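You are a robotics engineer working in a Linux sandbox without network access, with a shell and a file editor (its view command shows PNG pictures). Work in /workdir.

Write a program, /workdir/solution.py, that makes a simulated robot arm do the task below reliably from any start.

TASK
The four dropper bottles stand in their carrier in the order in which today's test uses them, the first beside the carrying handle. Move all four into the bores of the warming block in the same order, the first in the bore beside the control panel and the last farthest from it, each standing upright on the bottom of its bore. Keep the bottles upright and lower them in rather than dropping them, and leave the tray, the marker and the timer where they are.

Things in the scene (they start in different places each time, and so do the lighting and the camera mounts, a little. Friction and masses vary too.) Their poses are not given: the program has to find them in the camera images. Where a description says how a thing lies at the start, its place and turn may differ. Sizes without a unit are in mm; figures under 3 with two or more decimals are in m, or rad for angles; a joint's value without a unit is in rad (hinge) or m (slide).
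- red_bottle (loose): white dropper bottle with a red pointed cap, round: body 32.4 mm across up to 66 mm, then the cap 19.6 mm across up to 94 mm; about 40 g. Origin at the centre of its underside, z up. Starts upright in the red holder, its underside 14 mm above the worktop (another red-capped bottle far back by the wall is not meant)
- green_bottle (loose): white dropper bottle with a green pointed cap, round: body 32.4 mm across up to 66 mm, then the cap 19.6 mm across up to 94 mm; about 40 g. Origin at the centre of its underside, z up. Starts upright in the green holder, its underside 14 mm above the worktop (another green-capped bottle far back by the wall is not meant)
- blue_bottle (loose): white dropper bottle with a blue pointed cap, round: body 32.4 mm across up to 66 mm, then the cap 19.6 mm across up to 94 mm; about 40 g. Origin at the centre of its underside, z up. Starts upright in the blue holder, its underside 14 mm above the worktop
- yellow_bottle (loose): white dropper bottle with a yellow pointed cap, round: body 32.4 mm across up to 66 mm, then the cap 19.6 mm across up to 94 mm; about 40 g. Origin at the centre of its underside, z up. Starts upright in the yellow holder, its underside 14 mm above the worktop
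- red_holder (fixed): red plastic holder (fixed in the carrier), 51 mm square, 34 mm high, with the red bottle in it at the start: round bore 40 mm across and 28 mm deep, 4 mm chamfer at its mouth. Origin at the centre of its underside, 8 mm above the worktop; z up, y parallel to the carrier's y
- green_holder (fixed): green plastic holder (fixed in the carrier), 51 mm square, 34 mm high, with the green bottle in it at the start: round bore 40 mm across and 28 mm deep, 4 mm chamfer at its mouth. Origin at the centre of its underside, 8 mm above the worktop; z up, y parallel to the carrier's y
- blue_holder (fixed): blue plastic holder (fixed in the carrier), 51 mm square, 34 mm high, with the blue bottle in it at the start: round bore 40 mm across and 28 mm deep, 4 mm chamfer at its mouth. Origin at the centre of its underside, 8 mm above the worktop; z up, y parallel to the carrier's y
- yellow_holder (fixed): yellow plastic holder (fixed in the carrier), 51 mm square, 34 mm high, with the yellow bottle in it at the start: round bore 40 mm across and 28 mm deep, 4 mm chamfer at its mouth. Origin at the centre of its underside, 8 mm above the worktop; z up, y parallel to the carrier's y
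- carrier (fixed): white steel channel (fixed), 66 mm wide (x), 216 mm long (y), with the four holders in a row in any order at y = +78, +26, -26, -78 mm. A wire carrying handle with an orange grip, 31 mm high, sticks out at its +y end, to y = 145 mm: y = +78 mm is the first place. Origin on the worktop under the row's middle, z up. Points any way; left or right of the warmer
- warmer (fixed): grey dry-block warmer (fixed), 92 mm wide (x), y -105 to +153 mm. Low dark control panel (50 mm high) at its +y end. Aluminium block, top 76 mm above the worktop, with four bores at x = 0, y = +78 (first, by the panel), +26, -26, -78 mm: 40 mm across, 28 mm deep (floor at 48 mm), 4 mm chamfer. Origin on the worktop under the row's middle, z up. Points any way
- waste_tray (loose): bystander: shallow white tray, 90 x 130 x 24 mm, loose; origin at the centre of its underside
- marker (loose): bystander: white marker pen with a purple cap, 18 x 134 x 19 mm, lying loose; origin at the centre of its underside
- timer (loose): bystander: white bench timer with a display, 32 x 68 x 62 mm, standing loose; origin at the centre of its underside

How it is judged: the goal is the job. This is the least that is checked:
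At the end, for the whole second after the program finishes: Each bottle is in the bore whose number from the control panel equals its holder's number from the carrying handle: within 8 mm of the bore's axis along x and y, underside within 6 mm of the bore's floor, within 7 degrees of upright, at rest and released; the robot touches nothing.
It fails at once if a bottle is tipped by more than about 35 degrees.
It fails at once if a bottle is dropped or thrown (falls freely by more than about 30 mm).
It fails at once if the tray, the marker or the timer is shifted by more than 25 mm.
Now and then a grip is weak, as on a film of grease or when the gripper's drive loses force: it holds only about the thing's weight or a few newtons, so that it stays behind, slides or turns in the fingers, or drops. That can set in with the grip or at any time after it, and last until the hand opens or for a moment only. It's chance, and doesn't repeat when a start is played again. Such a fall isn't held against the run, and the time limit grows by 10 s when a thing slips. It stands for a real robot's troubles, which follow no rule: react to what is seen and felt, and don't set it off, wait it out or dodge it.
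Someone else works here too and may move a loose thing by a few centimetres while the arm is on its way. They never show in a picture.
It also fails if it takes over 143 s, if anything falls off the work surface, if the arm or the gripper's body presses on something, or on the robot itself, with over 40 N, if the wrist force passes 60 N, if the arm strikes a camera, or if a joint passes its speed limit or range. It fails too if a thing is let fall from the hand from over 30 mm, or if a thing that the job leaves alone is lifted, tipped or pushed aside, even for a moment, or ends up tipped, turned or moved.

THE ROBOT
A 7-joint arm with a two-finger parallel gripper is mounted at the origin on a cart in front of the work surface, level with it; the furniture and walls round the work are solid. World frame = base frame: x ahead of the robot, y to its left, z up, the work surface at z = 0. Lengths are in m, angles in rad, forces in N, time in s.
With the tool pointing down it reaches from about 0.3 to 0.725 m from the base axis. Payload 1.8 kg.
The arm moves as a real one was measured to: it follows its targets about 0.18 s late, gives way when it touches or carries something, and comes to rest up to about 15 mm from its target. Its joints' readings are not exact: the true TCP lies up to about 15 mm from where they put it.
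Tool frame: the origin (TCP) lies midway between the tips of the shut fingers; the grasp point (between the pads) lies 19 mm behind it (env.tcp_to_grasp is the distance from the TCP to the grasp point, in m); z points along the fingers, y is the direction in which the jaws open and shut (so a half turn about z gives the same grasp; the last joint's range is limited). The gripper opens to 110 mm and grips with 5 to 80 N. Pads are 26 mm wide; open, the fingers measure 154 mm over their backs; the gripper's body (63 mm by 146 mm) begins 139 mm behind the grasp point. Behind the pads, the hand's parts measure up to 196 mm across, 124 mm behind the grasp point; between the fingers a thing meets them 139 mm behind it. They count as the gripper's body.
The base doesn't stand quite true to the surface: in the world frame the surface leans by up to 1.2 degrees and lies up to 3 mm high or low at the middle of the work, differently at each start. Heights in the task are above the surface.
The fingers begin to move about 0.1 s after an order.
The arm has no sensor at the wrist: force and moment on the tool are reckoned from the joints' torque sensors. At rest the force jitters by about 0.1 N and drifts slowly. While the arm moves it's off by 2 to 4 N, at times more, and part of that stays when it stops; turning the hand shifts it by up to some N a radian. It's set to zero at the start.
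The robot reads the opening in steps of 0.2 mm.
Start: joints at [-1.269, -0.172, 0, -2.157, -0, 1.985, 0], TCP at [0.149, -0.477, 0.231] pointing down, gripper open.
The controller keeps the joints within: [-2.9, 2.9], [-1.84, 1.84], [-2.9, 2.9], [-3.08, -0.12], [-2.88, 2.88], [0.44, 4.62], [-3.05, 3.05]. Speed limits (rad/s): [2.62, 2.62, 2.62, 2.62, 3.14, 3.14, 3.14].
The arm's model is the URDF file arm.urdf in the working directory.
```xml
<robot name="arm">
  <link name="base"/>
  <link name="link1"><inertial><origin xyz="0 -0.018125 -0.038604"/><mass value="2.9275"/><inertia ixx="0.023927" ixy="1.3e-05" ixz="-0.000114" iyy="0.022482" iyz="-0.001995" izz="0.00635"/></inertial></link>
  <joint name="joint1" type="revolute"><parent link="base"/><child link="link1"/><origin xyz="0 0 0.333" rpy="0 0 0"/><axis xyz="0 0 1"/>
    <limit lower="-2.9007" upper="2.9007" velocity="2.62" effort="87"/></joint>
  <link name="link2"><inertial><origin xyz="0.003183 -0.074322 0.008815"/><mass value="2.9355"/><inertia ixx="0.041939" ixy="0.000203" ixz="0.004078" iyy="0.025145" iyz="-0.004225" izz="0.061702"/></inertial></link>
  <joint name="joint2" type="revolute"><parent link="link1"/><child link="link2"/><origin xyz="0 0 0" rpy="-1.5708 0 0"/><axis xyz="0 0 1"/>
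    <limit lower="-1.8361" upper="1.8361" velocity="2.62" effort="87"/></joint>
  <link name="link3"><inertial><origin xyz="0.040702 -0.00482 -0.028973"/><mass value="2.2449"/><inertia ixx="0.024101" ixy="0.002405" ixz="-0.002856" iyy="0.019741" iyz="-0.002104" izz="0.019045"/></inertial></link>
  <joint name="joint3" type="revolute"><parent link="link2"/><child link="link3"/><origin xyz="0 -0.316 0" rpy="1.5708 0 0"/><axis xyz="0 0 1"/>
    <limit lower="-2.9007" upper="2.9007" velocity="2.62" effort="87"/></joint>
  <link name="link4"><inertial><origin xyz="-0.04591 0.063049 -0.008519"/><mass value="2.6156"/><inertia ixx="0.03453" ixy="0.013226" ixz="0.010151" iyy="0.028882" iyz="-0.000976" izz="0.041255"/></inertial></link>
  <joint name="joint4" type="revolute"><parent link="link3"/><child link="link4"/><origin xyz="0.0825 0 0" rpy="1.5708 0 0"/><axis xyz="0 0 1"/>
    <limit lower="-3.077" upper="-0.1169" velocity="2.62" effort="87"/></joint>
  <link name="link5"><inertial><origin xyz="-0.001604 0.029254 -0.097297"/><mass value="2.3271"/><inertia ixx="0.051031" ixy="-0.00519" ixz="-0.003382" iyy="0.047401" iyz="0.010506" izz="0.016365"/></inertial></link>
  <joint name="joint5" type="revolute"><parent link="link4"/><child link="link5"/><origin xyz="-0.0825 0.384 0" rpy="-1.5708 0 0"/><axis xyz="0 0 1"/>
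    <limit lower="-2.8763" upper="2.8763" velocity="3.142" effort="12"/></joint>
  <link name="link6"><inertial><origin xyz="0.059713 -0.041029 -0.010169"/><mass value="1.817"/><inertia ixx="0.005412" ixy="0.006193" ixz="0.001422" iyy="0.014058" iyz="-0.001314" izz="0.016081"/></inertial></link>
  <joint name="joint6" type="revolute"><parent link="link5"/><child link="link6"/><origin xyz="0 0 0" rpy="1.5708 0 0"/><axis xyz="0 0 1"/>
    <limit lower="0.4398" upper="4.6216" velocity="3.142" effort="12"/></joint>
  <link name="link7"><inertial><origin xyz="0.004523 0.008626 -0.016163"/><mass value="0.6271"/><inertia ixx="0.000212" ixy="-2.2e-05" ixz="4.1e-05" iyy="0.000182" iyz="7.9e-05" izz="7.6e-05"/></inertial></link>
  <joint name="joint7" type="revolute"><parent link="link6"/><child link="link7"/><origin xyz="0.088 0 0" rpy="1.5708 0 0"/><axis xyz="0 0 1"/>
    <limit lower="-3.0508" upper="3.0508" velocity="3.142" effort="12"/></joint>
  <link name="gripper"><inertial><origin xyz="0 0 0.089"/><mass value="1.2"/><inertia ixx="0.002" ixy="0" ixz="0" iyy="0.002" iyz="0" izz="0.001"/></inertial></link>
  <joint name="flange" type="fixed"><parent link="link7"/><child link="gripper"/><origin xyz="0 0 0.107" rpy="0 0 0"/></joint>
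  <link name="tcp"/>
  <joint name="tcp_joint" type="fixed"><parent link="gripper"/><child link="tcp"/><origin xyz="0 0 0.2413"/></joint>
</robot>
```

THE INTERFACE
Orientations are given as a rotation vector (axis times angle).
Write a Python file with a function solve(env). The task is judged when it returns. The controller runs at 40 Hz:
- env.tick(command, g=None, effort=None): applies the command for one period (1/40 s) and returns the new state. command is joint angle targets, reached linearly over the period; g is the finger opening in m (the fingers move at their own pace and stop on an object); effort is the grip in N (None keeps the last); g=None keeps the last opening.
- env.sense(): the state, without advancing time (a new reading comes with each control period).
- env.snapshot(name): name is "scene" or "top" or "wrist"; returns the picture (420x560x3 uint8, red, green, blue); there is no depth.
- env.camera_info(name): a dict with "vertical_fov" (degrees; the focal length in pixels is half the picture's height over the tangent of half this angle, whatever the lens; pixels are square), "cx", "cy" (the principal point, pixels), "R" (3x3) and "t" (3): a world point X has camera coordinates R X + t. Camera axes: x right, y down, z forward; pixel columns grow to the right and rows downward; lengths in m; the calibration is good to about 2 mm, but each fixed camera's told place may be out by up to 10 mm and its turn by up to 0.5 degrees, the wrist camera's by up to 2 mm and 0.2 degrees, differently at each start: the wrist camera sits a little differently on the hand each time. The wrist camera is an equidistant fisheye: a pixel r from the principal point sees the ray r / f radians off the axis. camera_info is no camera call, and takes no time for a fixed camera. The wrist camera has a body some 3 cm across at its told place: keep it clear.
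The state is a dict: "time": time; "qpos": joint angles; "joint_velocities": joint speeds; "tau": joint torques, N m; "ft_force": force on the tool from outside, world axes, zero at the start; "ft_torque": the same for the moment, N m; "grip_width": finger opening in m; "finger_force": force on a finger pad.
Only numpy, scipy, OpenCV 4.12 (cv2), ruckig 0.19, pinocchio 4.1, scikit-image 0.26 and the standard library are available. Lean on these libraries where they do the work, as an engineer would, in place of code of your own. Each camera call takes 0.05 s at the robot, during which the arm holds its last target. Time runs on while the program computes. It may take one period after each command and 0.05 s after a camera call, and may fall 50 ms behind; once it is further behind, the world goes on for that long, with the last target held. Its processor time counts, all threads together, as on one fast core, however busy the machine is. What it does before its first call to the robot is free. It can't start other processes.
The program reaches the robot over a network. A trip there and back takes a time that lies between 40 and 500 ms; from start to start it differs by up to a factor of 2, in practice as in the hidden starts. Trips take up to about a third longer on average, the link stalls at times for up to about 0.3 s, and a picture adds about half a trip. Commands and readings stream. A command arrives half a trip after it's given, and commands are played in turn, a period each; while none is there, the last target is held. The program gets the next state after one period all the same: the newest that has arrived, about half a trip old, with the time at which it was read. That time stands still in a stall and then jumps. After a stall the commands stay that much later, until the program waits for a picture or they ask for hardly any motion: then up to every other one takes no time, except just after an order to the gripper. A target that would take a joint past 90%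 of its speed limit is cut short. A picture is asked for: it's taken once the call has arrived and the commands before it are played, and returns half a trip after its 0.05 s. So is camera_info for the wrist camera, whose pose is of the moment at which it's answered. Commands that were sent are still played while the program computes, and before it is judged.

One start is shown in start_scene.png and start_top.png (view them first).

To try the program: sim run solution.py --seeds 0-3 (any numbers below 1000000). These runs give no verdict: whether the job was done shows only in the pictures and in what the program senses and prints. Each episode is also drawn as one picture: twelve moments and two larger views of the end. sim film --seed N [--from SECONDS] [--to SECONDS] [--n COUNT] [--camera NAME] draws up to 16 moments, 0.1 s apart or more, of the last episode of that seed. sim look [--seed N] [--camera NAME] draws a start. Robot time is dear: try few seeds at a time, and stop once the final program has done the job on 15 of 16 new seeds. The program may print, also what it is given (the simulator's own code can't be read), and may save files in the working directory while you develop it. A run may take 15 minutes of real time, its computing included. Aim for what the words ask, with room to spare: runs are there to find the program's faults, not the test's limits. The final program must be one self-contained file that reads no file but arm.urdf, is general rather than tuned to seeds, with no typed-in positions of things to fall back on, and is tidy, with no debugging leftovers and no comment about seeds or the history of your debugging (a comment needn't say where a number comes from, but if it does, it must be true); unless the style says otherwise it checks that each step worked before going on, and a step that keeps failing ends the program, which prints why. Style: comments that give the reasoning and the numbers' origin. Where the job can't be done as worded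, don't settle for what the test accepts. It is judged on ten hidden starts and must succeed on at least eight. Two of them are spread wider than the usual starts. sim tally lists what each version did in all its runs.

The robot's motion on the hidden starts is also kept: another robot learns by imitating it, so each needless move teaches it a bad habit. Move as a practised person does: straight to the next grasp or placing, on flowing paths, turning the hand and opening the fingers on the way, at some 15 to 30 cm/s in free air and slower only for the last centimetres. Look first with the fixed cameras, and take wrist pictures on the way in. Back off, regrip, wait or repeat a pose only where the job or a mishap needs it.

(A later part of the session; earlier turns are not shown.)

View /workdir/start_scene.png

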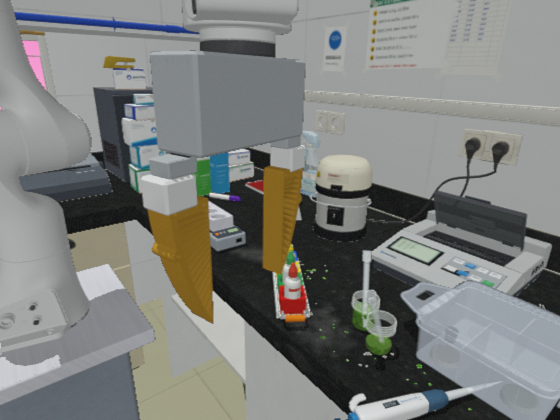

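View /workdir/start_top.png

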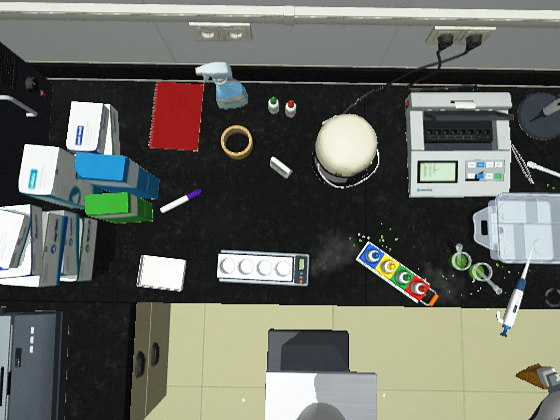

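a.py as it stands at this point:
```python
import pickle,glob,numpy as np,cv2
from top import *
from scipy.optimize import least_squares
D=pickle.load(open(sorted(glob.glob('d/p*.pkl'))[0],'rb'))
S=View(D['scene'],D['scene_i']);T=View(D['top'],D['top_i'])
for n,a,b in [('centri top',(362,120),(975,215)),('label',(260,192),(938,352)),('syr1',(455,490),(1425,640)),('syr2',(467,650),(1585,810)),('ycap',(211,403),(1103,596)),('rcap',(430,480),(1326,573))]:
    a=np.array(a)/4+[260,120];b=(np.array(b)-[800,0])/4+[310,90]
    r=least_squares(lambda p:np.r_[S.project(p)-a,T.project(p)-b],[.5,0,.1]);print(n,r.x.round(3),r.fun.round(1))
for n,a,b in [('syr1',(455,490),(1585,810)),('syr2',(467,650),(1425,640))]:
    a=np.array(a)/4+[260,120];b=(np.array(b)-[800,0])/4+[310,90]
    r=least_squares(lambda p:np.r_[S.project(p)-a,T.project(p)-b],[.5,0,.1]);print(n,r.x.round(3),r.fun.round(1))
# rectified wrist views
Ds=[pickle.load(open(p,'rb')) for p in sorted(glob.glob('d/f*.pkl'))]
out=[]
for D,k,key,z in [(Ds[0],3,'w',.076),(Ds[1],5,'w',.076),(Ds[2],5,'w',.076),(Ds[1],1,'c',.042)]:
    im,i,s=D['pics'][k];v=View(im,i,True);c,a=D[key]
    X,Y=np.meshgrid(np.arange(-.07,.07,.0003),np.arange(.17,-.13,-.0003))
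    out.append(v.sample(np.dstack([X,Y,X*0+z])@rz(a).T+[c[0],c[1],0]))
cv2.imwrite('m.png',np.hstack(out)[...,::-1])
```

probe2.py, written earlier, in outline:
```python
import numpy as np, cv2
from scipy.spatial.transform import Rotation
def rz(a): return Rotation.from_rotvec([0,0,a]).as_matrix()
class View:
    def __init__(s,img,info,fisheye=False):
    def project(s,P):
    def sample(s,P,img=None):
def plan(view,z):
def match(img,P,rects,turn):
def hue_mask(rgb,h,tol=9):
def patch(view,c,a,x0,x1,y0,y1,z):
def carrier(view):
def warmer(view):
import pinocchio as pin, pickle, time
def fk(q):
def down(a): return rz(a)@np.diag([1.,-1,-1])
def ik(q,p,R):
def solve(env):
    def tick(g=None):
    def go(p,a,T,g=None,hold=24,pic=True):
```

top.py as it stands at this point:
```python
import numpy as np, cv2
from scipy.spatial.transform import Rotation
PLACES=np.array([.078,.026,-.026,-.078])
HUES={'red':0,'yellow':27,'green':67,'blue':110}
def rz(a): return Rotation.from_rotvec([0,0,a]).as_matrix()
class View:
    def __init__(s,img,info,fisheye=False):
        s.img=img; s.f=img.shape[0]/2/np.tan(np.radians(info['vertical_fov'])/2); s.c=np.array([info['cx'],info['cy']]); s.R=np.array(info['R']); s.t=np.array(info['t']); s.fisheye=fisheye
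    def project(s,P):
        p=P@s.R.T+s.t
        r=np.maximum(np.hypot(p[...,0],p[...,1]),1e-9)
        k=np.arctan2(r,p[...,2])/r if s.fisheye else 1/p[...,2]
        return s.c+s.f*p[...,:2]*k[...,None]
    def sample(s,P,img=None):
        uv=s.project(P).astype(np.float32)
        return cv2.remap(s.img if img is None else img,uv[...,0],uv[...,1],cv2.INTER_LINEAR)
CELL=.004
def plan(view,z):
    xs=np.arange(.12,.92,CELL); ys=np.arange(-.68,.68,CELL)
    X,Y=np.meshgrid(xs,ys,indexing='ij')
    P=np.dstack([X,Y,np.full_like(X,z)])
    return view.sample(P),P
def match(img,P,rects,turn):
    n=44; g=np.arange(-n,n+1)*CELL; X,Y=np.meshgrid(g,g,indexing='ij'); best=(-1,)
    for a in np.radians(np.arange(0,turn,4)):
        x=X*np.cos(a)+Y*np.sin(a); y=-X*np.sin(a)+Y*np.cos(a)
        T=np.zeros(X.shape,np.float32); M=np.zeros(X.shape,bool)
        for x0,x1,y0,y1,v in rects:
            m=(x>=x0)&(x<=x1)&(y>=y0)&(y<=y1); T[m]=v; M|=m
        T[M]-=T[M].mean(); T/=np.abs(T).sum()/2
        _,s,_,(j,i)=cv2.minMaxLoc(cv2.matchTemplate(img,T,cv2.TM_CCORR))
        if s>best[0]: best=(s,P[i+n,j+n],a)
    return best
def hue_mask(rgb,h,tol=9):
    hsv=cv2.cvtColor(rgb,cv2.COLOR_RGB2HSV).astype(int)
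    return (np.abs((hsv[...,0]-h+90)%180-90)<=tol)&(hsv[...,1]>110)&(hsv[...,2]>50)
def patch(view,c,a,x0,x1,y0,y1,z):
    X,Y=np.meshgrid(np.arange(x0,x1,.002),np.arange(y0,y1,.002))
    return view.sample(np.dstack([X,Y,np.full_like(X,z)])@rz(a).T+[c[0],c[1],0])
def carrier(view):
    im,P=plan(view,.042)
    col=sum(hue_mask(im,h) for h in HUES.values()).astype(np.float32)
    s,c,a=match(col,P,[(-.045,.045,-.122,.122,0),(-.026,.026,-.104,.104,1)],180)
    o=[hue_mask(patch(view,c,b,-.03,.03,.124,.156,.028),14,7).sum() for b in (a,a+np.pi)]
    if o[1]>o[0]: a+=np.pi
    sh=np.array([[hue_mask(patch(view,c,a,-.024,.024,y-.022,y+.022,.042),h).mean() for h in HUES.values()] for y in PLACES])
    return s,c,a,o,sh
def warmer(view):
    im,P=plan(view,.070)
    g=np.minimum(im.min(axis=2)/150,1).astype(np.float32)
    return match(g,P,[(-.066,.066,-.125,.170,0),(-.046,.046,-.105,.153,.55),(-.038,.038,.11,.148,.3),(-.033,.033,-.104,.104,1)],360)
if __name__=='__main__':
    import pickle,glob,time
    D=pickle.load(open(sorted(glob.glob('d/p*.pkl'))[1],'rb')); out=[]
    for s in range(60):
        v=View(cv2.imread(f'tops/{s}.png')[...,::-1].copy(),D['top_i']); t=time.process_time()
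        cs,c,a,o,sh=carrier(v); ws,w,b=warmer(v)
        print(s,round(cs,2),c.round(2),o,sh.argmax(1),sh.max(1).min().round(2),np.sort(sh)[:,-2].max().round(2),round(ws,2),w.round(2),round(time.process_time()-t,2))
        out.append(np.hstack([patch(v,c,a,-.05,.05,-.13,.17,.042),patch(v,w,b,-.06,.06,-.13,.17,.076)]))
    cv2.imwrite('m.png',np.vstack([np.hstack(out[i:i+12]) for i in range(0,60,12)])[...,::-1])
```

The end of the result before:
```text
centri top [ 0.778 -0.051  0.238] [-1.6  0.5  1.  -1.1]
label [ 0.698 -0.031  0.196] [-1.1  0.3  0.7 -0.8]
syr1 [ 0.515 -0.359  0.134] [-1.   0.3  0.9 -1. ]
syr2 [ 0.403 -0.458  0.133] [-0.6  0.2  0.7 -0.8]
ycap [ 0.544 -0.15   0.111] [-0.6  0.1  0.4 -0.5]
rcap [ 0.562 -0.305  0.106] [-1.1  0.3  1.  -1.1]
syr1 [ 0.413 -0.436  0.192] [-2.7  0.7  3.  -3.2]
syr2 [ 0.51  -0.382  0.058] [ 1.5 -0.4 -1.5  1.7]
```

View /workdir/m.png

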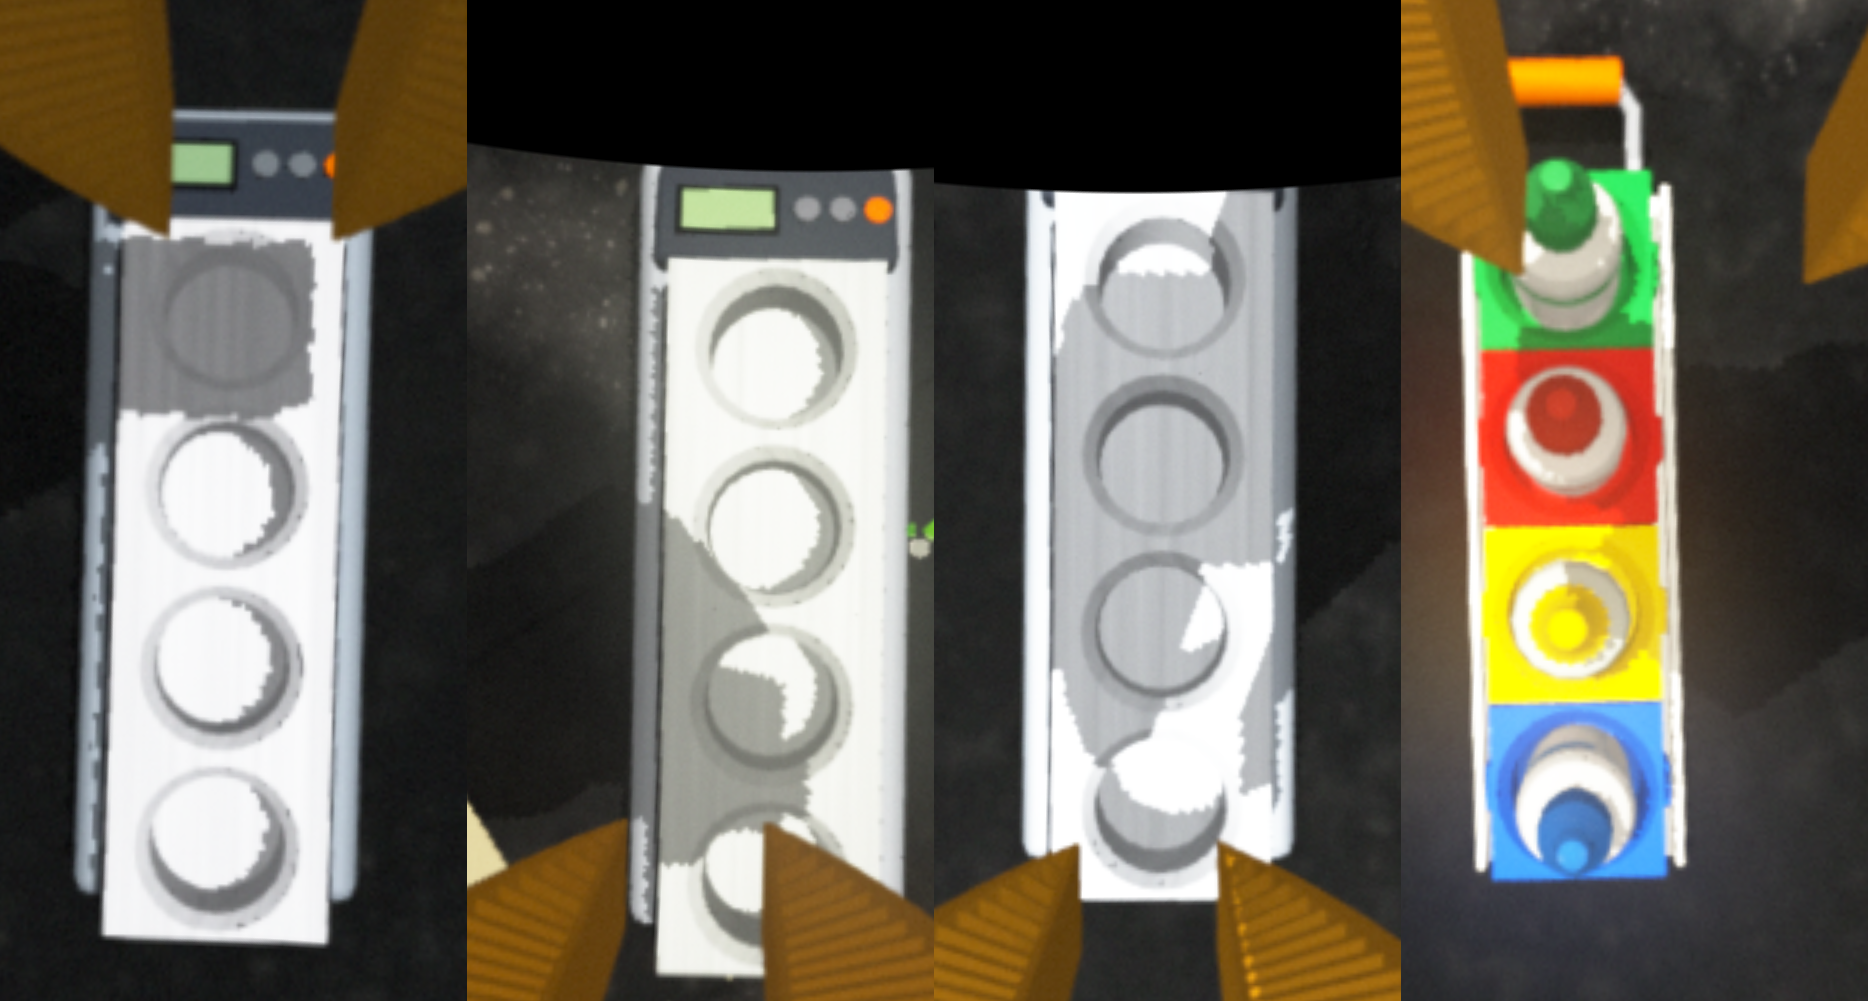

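```bash
cd /workdir; cat > vis.py <<'E'
from collections import namedtuple

import cv2
import numpy as np
import pinocchio as pin
from ruckig import InputParameter, Ruckig, Trajectory
from scipy.optimize import linear_sum_assignment
from scipy.spatial.transform import Rotation

cv2.setNumThreads(1)

# ---------------------------------------------------------------------------------------------
# Sizes (m). From the task unless said otherwise.
# ---------------------------------------------------------------------------------------------
PLACES = (0.078, 0.026, -0.026, -0.078)     # y of the holders and of the bores, first to last
BODY_RADIUS, BODY_HEIGHT = 0.0162, 0.066
CAP_RADIUS, BOTTLE_HEIGHT = 0.0098, 0.094
HOLDER_HALF, HOLDER_FLOOR, HOLDER_TOP = 0.0255, 0.014, 0.042
BORE_RADIUS, CHAMFER, BORE_FLOOR, BLOCK_TOP = 0.020, 0.004, 0.048, 0.076
PANEL_TOP = 0.050
BLOCK_HALF = (0.033, 0.106)                 # top face of the block, measured in wrist pictures
CAP_PROFILE = ((CAP_RADIUS, BODY_HEIGHT), (CAP_RADIUS, 0.079), (0.004, BOTTLE_HEIGHT))

# OpenCV hues (0..180), read off the overhead pictures.
HUES = {"red": 0, "yellow": 27, "green": 67, "blue": 110}
ORANGE_HUE = 14
UP = np.array([0.0, 0.0, 1.0])


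class Failure(Exception):
    """A step that cannot be made to work. The message says why."""


def turn(angle):
    """Rotation about the vertical."""
    return pin.exp3(angle * UP)


def heading(rotation):
    """Direction of a frame's x axis as seen from above."""
    return np.arctan2(rotation[1, 0], rotation[0, 0])


def place_point(pose, place, height):
    """World point on the axis of a holder or a bore."""
    return pose.act(np.array([0.0, PLACES[place], height]))


def to_world(pose, points):
    return points @ pose.rotation.T + pose.translation


class View:
    """A picture together with the pose (camera to world) and the lens it was taken with."""

    def __init__(self, image, info, pose=None, fisheye=False):
        self.image = np.ascontiguousarray(image)
        self.focal = image.shape[0] / 2 / np.tan(np.radians(info["vertical_fov"]) / 2)
        self.centre = np.array([info["cx"], info["cy"]])
        self.pose = told_pose(info) if pose is None else pose
        self.fisheye = fisheye

    def project(self, points):
        p = (points - self.pose.translation) @ self.pose.rotation
        off_axis = np.maximum(np.hypot(p[..., 0], p[..., 1]), 1e-9)
        scale = np.arctan2(off_axis, p[..., 2]) / off_axis if self.fisheye else 1 / p[..., 2]
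        return self.centre + self.focal * p[..., :2] * scale[..., None]

    def patch(self, pose, xs, ys, height):
        """The picture resampled on a level grid of a thing's frame; rows run along its x."""
        x, y = np.meshgrid(xs, ys, indexing="ij")
        grid = np.dstack([x, y, np.full_like(x, height)])
        return sample(self.image, self.project(to_world(pose, grid)))


def told_pose(info):
    return pin.SE3(np.array(info["R"], float), np.array(info["t"], float)).inverse()


def sample(image, pixels):
    return cv2.remap(image, pixels.astype(np.float32), None, cv2.INTER_LINEAR,
                     borderMode=cv2.BORDER_REPLICATE)


def hue_mask(rgb, hue, spread=9, saturation=110, value=50):
    hsv = cv2.cvtColor(rgb, cv2.COLOR_RGB2HSV).astype(int)
    near = np.abs((hsv[..., 0] - hue + 90) % 180 - 90) <= spread
    return near & (hsv[..., 1] > saturation) & (hsv[..., 2] > value)


# ---------------------------------------------------------------------------------------------
# Overhead camera: rough poses (good to 2 cm or so), which end is which, and the colours' order
# ---------------------------------------------------------------------------------------------
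CELL = 0.004                                # a little coarser than the camera's 3 mm pixels
PLAN_X = np.arange(0.12, 0.92, CELL)        # the arm's reach and a template's half size around it
PLAN_Y = np.arange(-0.72, 0.72, CELL)
WORLD = pin.SE3.Identity()


def match_plan(plan, boxes, angles):
    """Best match of a turned template in a plan view: (score, pose).

    The template is painted from boxes (x0, x1, y0, y1, value). It is given zero mean and scaled
    so that the score is the contrast between its bright and its dark parts.
    """
    half = 44
    x, y = np.meshgrid(*[np.arange(-half, half + 1) * CELL] * 2, indexing="ij")
    best = (-np.inf, None)
    for angle in angles:
        u, v = x * np.cos(angle) + y * np.sin(angle), y * np.cos(angle) - x * np.sin(angle)
        template = np.full(x.shape, np.nan, np.float32)
        for x0, x1, y0, y1, value in boxes:
            template[(u >= x0) & (u <= x1) & (v >= y0) & (v <= y1)] = value
        template = np.nan_to_num(template - np.nanmean(template))
        template /= np.abs(template).sum() / 2
        _, score, _, (j, i) = cv2.minMaxLoc(cv2.matchTemplate(plan, template, cv2.TM_CCORR))
        if score > best[0]:
            best = (score, pin.SE3(turn(angle), np.array([PLAN_X[i + half], PLAN_Y[j + half], 0])))
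    return best


def marked_end(view, pose, count, height, what):
    """The pose, turned by half a turn if need be, so that the marked end is at +y."""
    poses = [pose, pose * pin.SE3(turn(np.pi), np.zeros(3))]
    xs, ys = np.arange(-0.044, 0.044, 0.002), np.arange(0.104, 0.168, 0.002)
    counts = [count(view.patch(p, xs, ys, height)) for p in poses]
    if max(counts) < 10 + 2 * min(counts):
        raise Failure(f"cannot tell at which end {what} is")
    return poses[int(np.argmax(counts))]


def find_carrier(view):
    """Pose of the carrier, and the holders' colours starting at the handle."""
    plan = view.patch(WORLD, PLAN_X, PLAN_Y, HOLDER_TOP)
    coloured = sum(hue_mask(plan, hue) for hue in HUES.values()).astype(np.float32)
    strip = [(-0.045, 0.045, -0.122, 0.122, 0), (-0.026, 0.026, -0.104, 0.104, 1)]
    _, pose = match_plan(coloured, strip, np.radians(np.arange(0, 180, 3)))
    pose = marked_end(view, pose, lambda rgb: hue_mask(rgb, ORANGE_HUE, 7).sum(), 0.031,
                      "the carrying handle")
    square = np.arange(-0.022, 0.023, 0.002)
    tops = [view.patch(pose, square, square + y, HOLDER_TOP) for y in PLACES]
    share = np.array([[hue_mask(top, hue).mean() for hue in HUES.values()] for top in tops])
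    places, colours = linear_sum_assignment(share, maximize=True)
    if share[places, colours].min() < 0.25:     # a holder's colour fills over half of its square
        raise Failure("found no row of four coloured holders")
    return pose, [list(HUES)[c] for c in colours]


def find_warmer(view):
    """Pose of the warmer: a bright block on the dark worktop, with a panel at one end."""
    def panel_marks(rgb):                       # the pale green display and the orange knob
        return (hue_mask(rgb, 50, 16, 35, 90) | hue_mask(rgb, ORANGE_HUE, 7)).sum()

    plan = view.patch(WORLD, PLAN_X, PLAN_Y, BLOCK_TOP).min(axis=2).astype(np.float32)
    bright = np.minimum(plan / 150, 1)          # clipped, so that shade counts as much as glare
    block = (-BLOCK_HALF[0], BLOCK_HALF[0], -BLOCK_HALF[1], BLOCK_HALF[1], 1)
    either_way = [(-0.066, 0.066, -0.130, 0.130, 0), (-0.046, 0.046, -0.105, 0.105, 0.55), block]
    score, pose = match_plan(bright, either_way, np.radians(np.arange(0, 180, 3)))
    if score < 0.35:
        raise Failure("found no warming block")
    pose = marked_end(view, pose, panel_marks, PANEL_TOP, "the control panel")
    with_panel = [(-0.066, 0.066, -0.125, 0.170, 0), (-0.046, 0.046, -0.105, 0.153, 0.55),
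                  (-0.038, 0.038, 0.110, 0.148, 0.4), block]
    angles = heading(pose.rotation) + np.radians(np.arange(-4, 5))
    return match_plan(bright, with_panel, angles)[1]


# ---------------------------------------------------------------------------------------------
# Wrist camera: outlines of known size are fitted to the picture's edges. The size gives the
# depth. Poses come out relative to the hand, so the joints' reading errors drop out.
# ---------------------------------------------------------------------------------------------
# Points on a thing's edges in its own frame, the directions in which the picture gets darker
# (or less coloured) there, and the layer of the picture in which to look for each.
Outline = namedtuple("Outline", "points normals layers")
GREY = "grey"
CIRCLE = np.array([[np.cos(a), np.sin(a), 0] for a in np.arange(40) * 2 * np.pi / 40])


class WristView(View):
    """A wrist picture, split into layers that are bright where a certain thing is."""

    def __init__(self, image, info, hand, mount, opening):
        super().__init__(image, info, hand * mount, fisheye=True)
        self.hand = hand
        r, g, b = cv2.split(cv2.GaussianBlur(self.image.astype(np.float32), (0, 0), 0.7))
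        # Scaled so that a step of 1 per pixel is a clear edge. The logarithm makes the block's
        # edges as strong in the hand's shadow as in the light.
        self.layers = {GREY: 50 * np.log(r + g + b + 30),
                       "red": (r - np.maximum(g, b)) / 12, "green": (g - np.maximum(r, b)) / 8,
                       "blue": (b - np.maximum(r, g)) / 8, "yellow": (np.minimum(r, g) - b) / 12}
        self.free = np.zeros(image.shape[:2], np.uint8)
        self.free[4:335, 4:-4] = 1              # the gripper's body fills the rows below
        for side in (-1, 1):
            inner, outer = side * (opening / 2 - 0.002), side * (opening / 2 + 0.080)
            finger = np.array([[0.012, inner, 0.004], [0.012, outer, 0.004],
                               [-0.120, outer, 0.004], [-0.120, inner, 0.004],
                               [0.0, inner, -0.120]])
            pixels = self.project(to_world(hand, finger)).astype(np.int32)
            cv2.fillConvexPoly(self.free, cv2.convexHull(pixels), 0)

    def behind_bottle(self, points, foot, axis):
        """Which of the world points a bottle hides (with 3 mm to spare)."""
        heights = np.arange(0.004, BOTTLE_HEIGHT, 0.006)
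        radii = np.where(heights < BODY_HEIGHT, BODY_RADIUS, CAP_RADIUS) + 0.003
        balls = foot + heights[:, None] * axis - self.pose.translation
        rays = points - self.pose.translation
        lengths = np.linalg.norm(rays, axis=1, keepdims=True)
        along = rays / lengths @ balls.T
        miss = (balls ** 2).sum(axis=1) - along ** 2
        return ((miss < radii ** 2) & (along < lengths)).any(axis=1)

    def is_free(self, pixels):
        return sample(self.free, pixels[None])[0] > 0


def rectangle_outline(eye, y, half_x, half_y, height, layer):
    """Those top edges of a box that stand against the background for a camera at `eye`."""
    points, normals = [], []
    for sign in (-1, 1):
        for v in np.arange(-half_y + 0.003, half_y - 0.002, 0.004):
            points.append([sign * half_x, y + v, height])
            normals.append([sign, 0, 0])
        for u in np.arange(-half_x + 0.003, half_x - 0.002, 0.002):
            points.append([u, y + sign * half_y, height])
            normals.append([0, sign, 0])
    points, normals = np.array(points), np.array(normals, float)
    away = ((points - eye) * normals).sum(axis=1) > 0
    return Outline(points[away], normals[away], np.full(away.sum(), layer))


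def join(outlines):
    return Outline(*map(np.concatenate, zip(*outlines)))


def without_hidden(view, pose, outline, bottles):
    points = to_world(pose, outline.points)
    seen = np.ones(len(points), bool)
    for foot, axis in bottles:
        seen &= ~view.behind_bottle(points, foot, axis)
    return Outline(*(part[seen] for part in outline))


def carrier_outline(view, pose, colours, filled):
    eye = pose.actInv(view.pose.translation)
    outline = join([rectangle_outline(eye, y, HOLDER_HALF, HOLDER_HALF, HOLDER_TOP, colour)
                    for y, colour in zip(PLACES, colours)])
    return without_hidden(view, pose, outline,
                          [(place_point(pose, k, HOLDER_FLOOR), UP) for k in filled])


def warmer_outline(view, pose, filled, held):
    """The block's top edges, and the two circles of each chamfer, which get darker inwards."""
    parts = [rectangle_outline(pose.actInv(view.pose.translation), 0, *BLOCK_HALF, BLOCK_TOP, GREY)]
    for y in PLACES:
        mouth = CIRCLE * (BORE_RADIUS + CHAMFER) + [0, y, BLOCK_TOP]
        parts.append(Outline(mouth, -CIRCLE, np.full(len(CIRCLE), GREY)))
    bottles = [(place_point(pose, k, BORE_FLOOR), UP) for k in filled]
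    if held is not None:
        bottles.append((held.translation, held.rotation[:, 2]))
    return without_hidden(view, pose, join(parts), bottles)


def cap_outline(view, pose, colour):
    """The cap's silhouette: for each direction across the line of sight, its outermost point."""
    surface = np.vstack([CIRCLE * radius + height * UP for radius, height in CAP_PROFILE])
    sight = surface.mean(axis=0) - pose.actInv(view.pose.translation)
    across = Rotation.align_vectors([sight], [UP])[0].apply(CIRCLE)
    rays = surface - pose.actInv(view.pose.translation)
    rays /= np.linalg.norm(rays, axis=1, keepdims=True)
    return Outline(surface[np.argmax(across @ rays.T, axis=1)], across,
                   np.full(len(across), colour))


def moved(pose, step, pivot):
    """The pose shifted by step[:3] and turned by step[3:] about a point, in its own frame."""
    rotation = pin.exp3(step[3:])
    return pose * pin.SE3(rotation, step[:3] + pivot - rotation @ pivot)


def linearise(view, pose, outline, pivot):
    """The outline's pixels, its normals in the picture, and the pixels' change with the pose."""
    pixels = view.project(to_world(pose, outline.points))
    sight = to_world(pose, outline.points) - view.pose.translation
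    tangents = np.cross(outline.normals @ pose.rotation.T, sight)
    along = np.cross(outline.normals, UP) @ pose.rotation.T
    level = np.abs(outline.normals[:, 2:]) < 1e-9
    tangents = np.where(level, along, tangents)
    t = view.project(to_world(pose, outline.points) + 1e-4 * tangents) - pixels
    n = view.project(to_world(pose, outline.points + 1e-4 * outline.normals)) - pixels
    normals = np.stack([t[:, 1], -t[:, 0]], axis=1) / np.linalg.norm(t, axis=1, keepdims=True)
    normals *= np.sign((normals * n).sum(axis=1, keepdims=True))
    change = [(view.project(to_world(moved(pose, 1e-5 * e, pivot), outline.points)) - pixels) / 1e-5
              for e in np.eye(6)]
    return pixels, normals, np.stack(change, axis=2)


def search(view, pose, outline, pivot, ranges, blur):
    """The best pose on a grid of steps in x, y, z and yaw: the one with most edges under it."""
    pixels, normals, change = linearise(view, pose, outline, pivot)
    steps = np.zeros((np.prod([len(r) for r in ranges]), 6), np.float32)
    steps[:, [0, 1, 2, 5]] = np.stack(np.meshgrid(*ranges), axis=-1).reshape(-1, 4)
    score = np.zeros(len(steps))
    for name in np.unique(outline.layers):
        mine = outline.layers == name
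        layer = cv2.GaussianBlur(view.layers[name], (0, 0), blur)
        slope = np.dstack([cv2.Sobel(layer, -1, 1, 0), cv2.Sobel(layer, -1, 0, 1)]) * blur / 8
        # Strong edges count no more than clear ones, or shadows would outweigh the chamfers.
        slope *= (view.free / (np.linalg.norm(slope, axis=2) + 0.5))[..., None]
        where = (change[mine].astype(np.float32) @ steps.T).transpose(0, 2, 1) + pixels[mine, None]
        found = cv2.remap(slope, where.astype(np.float32), None, cv2.INTER_LINEAR)
        fall = np.maximum(-np.einsum("psk,pk->ps", found, normals[mine].astype(np.float32)), 0)
        score += (fall ** 2).sum(axis=0)
    return moved(pose, steps[np.argmax(score)].astype(float), pivot)


def edge_offsets(view, outline, pixels, normals, reach):
    """How far along its normal each point's edge lies (pixels), and how clear it is (0..1)."""
    offsets = np.arange(-reach - 1, reach + 1.01, 0.5)
    tangents = normals[:, ::-1] * [1, -1]
    line = pixels[:, None] + offsets[:, None] * normals[:, None]
    profile = np.zeros(line.shape[:2])
    for name in np.unique(outline.layers):
        mine = outline.layers == name
        for shift in (-1, 0, 1):                # averaged along the edge against pixel noise
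            profile[mine] += sample(view.layers[name], line[mine] + shift * tangents[mine, None]) / 3
    fall = profile[:, :-2] - profile[:, 2:]
    middle = fall[:, 1:-1]
    peaks = np.where((middle >= fall[:, :-2]) & (middle >= fall[:, 2:]), np.maximum(middle, 0), 0)
    clear = peaks / (peaks + 0.5)
    best = np.argmax(clear * (1 - 0.5 * (offsets[2:-2] / reach) ** 2), axis=1)
    rows = np.arange(len(best))
    a, b, c = (fall[rows, best + k] for k in range(3))
    vertex = np.clip((c - a) / np.maximum(2 * (2 * b - a - c), 1e-6), -0.5, 0.5)
    return offsets[2:-2][best] + 0.5 * vertex, clear[rows, best]


def refine(view, pose, outline_at, pivot, prior, sigmas):
    """Robust Gauss-Newton fit of a pose: (pose, share of the visible outline that was found).

    What the picture does not show stays near `prior`, which is trusted to `sigmas`.
    """
    for reach in (3, 3, 2, 2, 2):
        outline = outline_at(pose)
        pixels, normals, change = linearise(view, pose, outline, pivot)
        free = view.is_free(pixels)
        offsets, clear = edge_offsets(view, outline, pixels, normals, reach)
        jacobian = np.einsum("pk,pkj->pj", normals, change)
        rest = pose.actInv(prior)
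        pull = np.r_[rest.act(pivot) - pivot, pin.log3(rest.rotation)] / sigmas ** 2
        step = np.zeros(6)
        for _ in range(3):
            errors = offsets - jacobian @ step
            weighted = jacobian.T * (free * clear / (1 + (3 * errors / reach) ** 2) ** 2 * 2)
            step = np.linalg.solve(weighted @ jacobian + np.diag(sigmas ** -2.0),
                                   weighted @ offsets + pull)
        pose = moved(pose, step, pivot)
    found = free & (clear > 0.4) & (np.abs(offsets - jacobian @ step) < 0.8)
    return pose, found.sum() / max(free.sum(), 20)


def span(half, step):
    return np.arange(-round(half / step), round(half / step) + 1) * step


def fit_fixture(view, prior, outline_at, pivot, rough):
    """Fit the carrier or the warmer, starting from a rough (overhead) or an earlier wrist pose."""
    pose = prior
    if rough:
        wide = (span(0.033, 0.003), span(0.033, 0.003), span(0.012, 0.012), span(0.03, 0.03))
        pose = search(view, pose, outline_at(pose), pivot, wide, 2.5)
    near = (span(0.006, 0.0015), span(0.006, 0.0015), span(0.008, 0.004), span(0.015, 0.015))
    pose = search(view, pose, outline_at(pose), pivot, near, 1.2)
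    # The lean comes from the surface (up to 1.2 degrees) and from the joints' readings.
    sigmas = [0.02, 0.02, 0.008, 0.012, 0.012, 0.04] if rough else [0.003] * 3 + [0.005] * 3
    return refine(view, pose, outline_at, pivot, prior, np.array(sigmas))


def fit_cap(view, prior, colour, sideways, upwards):
    """Fit a bottle by its cap, within about `sideways` and `upwards` of the prior pose."""
    pivot = 0.080 * UP
    ranges = (span(sideways, 0.001), span(sideways, 0.001), span(upwards, 0.004), [0.0])
    pose = search(view, prior, cap_outline(view, prior, colour), pivot, ranges, 1.2)
    sigmas = np.array([sideways, sideways, upwards, 1e-4, 1e-4, 1e-4])
    return refine(view, pose, lambda p: cap_outline(view, p, colour), pivot, prior, sigmas)
E
cat > tv.py <<'E'
from vis import *
import vis,pickle,glob,time
from probe2 import fk
np.set_printoptions(precision=1,suppress=True,linewidth=200)
def draw(v,items,S=3,box=(200,370,0,340)):
    im=v.image.copy(); im[v.free==0]//=2
    im=cv2.resize(im[box[2]:box[3],box[0]:box[1],::-1],None,fx=S,fy=S,interpolation=cv2.INTER_CUBIC)
    for pose,o in items:
        for p in v.project(to_world(pose,o.points)): cv2.circle(im,tuple((((p-[box[0],box[2]]+.5)*S-.5)*8).astype(int)),10,(255,0,255),-1,shift=3)
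    return im
if __name__=='__main__':
  D=pickle.load(open(sorted(glob.glob('d/p*.pkl'))[1],'rb')); out=[]
  for s in range(60):
    v=View(cv2.imread(f'tops/{s}.png')[...,::-1].copy(),D['top_i']); t=time.process_time()
    c,_=find_carrier(v);w=find_warmer(v)
    out.append(np.vstack([v.patch(c,span(.05,.002),span(.16,.002),.042),v.patch(w,span(.06,.002),span(.16,.002),.076)]))
  print(time.process_time()-t)
  cv2.imwrite('m2.png',np.vstack([np.hstack(out[i:i+10]) for i in range(0,60,10)])[...,::-1])
  out=[]
  for p in sorted(glob.glob('d/f*.pkl')):
    D=pickle.load(open(p,'rb'));v=View(D['top'],D['top_i']);c,col=find_carrier(v);w=find_warmer(v)
    print('top',c.translation*1e3,w.translation*1e3)
    for k,(im,i,s) in enumerate(D['pics'][:6]):
        p,R=fk(s['qpos']);H=pin.SE3(R,p);t=time.process_time();v=WristView(im,i,H,H.actInv(told_pose(i)),s['grip_width'])
        if k<3:
            f=lambda p:carrier_outline(v,p,col,range(4));c0=c;c,q=fit_fixture(v,c,f,np.array([0,0,.042]),k==0);it=[(c,f(c))];P=c;t=time.process_time()-t
            if k==0: w.translation+=c.translation-c0.translation
            for j in range(4):
                b,qq=fit_cap(v,pin.SE3(c.rotation,place_point(c,j,.014)),col[j],.005,.001);it.append((b,cap_outline(v,b,col[j])));print('    cap',(c.actInv(b.translation)-[0,PLACES[j],.014])*1e3,qq)
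        else:
            f=lambda p:warmer_outline(v,p,[],None);w,q=fit_fixture(v,w,f,np.array([0,0,.076]),k==3);it=[(w,f(w))];P=w;t=time.process_time()-t
        print(k,place_point(P,0,.06)*1e3,place_point(P,3,.06)*1e3,P.rotation[:2,2]*57,round(q,2),round(t,3))
        if k in(0,1,4,5): out.append(draw(v,it,2))
  cv2.imwrite('m.png',np.vstack([np.hstack(out[i:i+6]) for i in range(0,12,6)]))
E
python tv.py
```

View /workdir/m.png

View /workdir/m2.png

```text
Traceback (most recent call last):
  File "/workdir/tv.py", line 15, in <module>
    c,_=find_carrier(v);w=find_warmer(v)
                          ~~~~~~~~~~~^^^
  File "/workdir/vis.py", line 161, in find_warmer
    pose = marked_end(view, pose, panel_marks, PANEL_TOP, "the control panel")
  File "/workdir/vis.py", line 128, in marked_end
    raise Failure(f"cannot tell at which end {what} is")
vis.Failure: cannot tell at which end the control panel is
```

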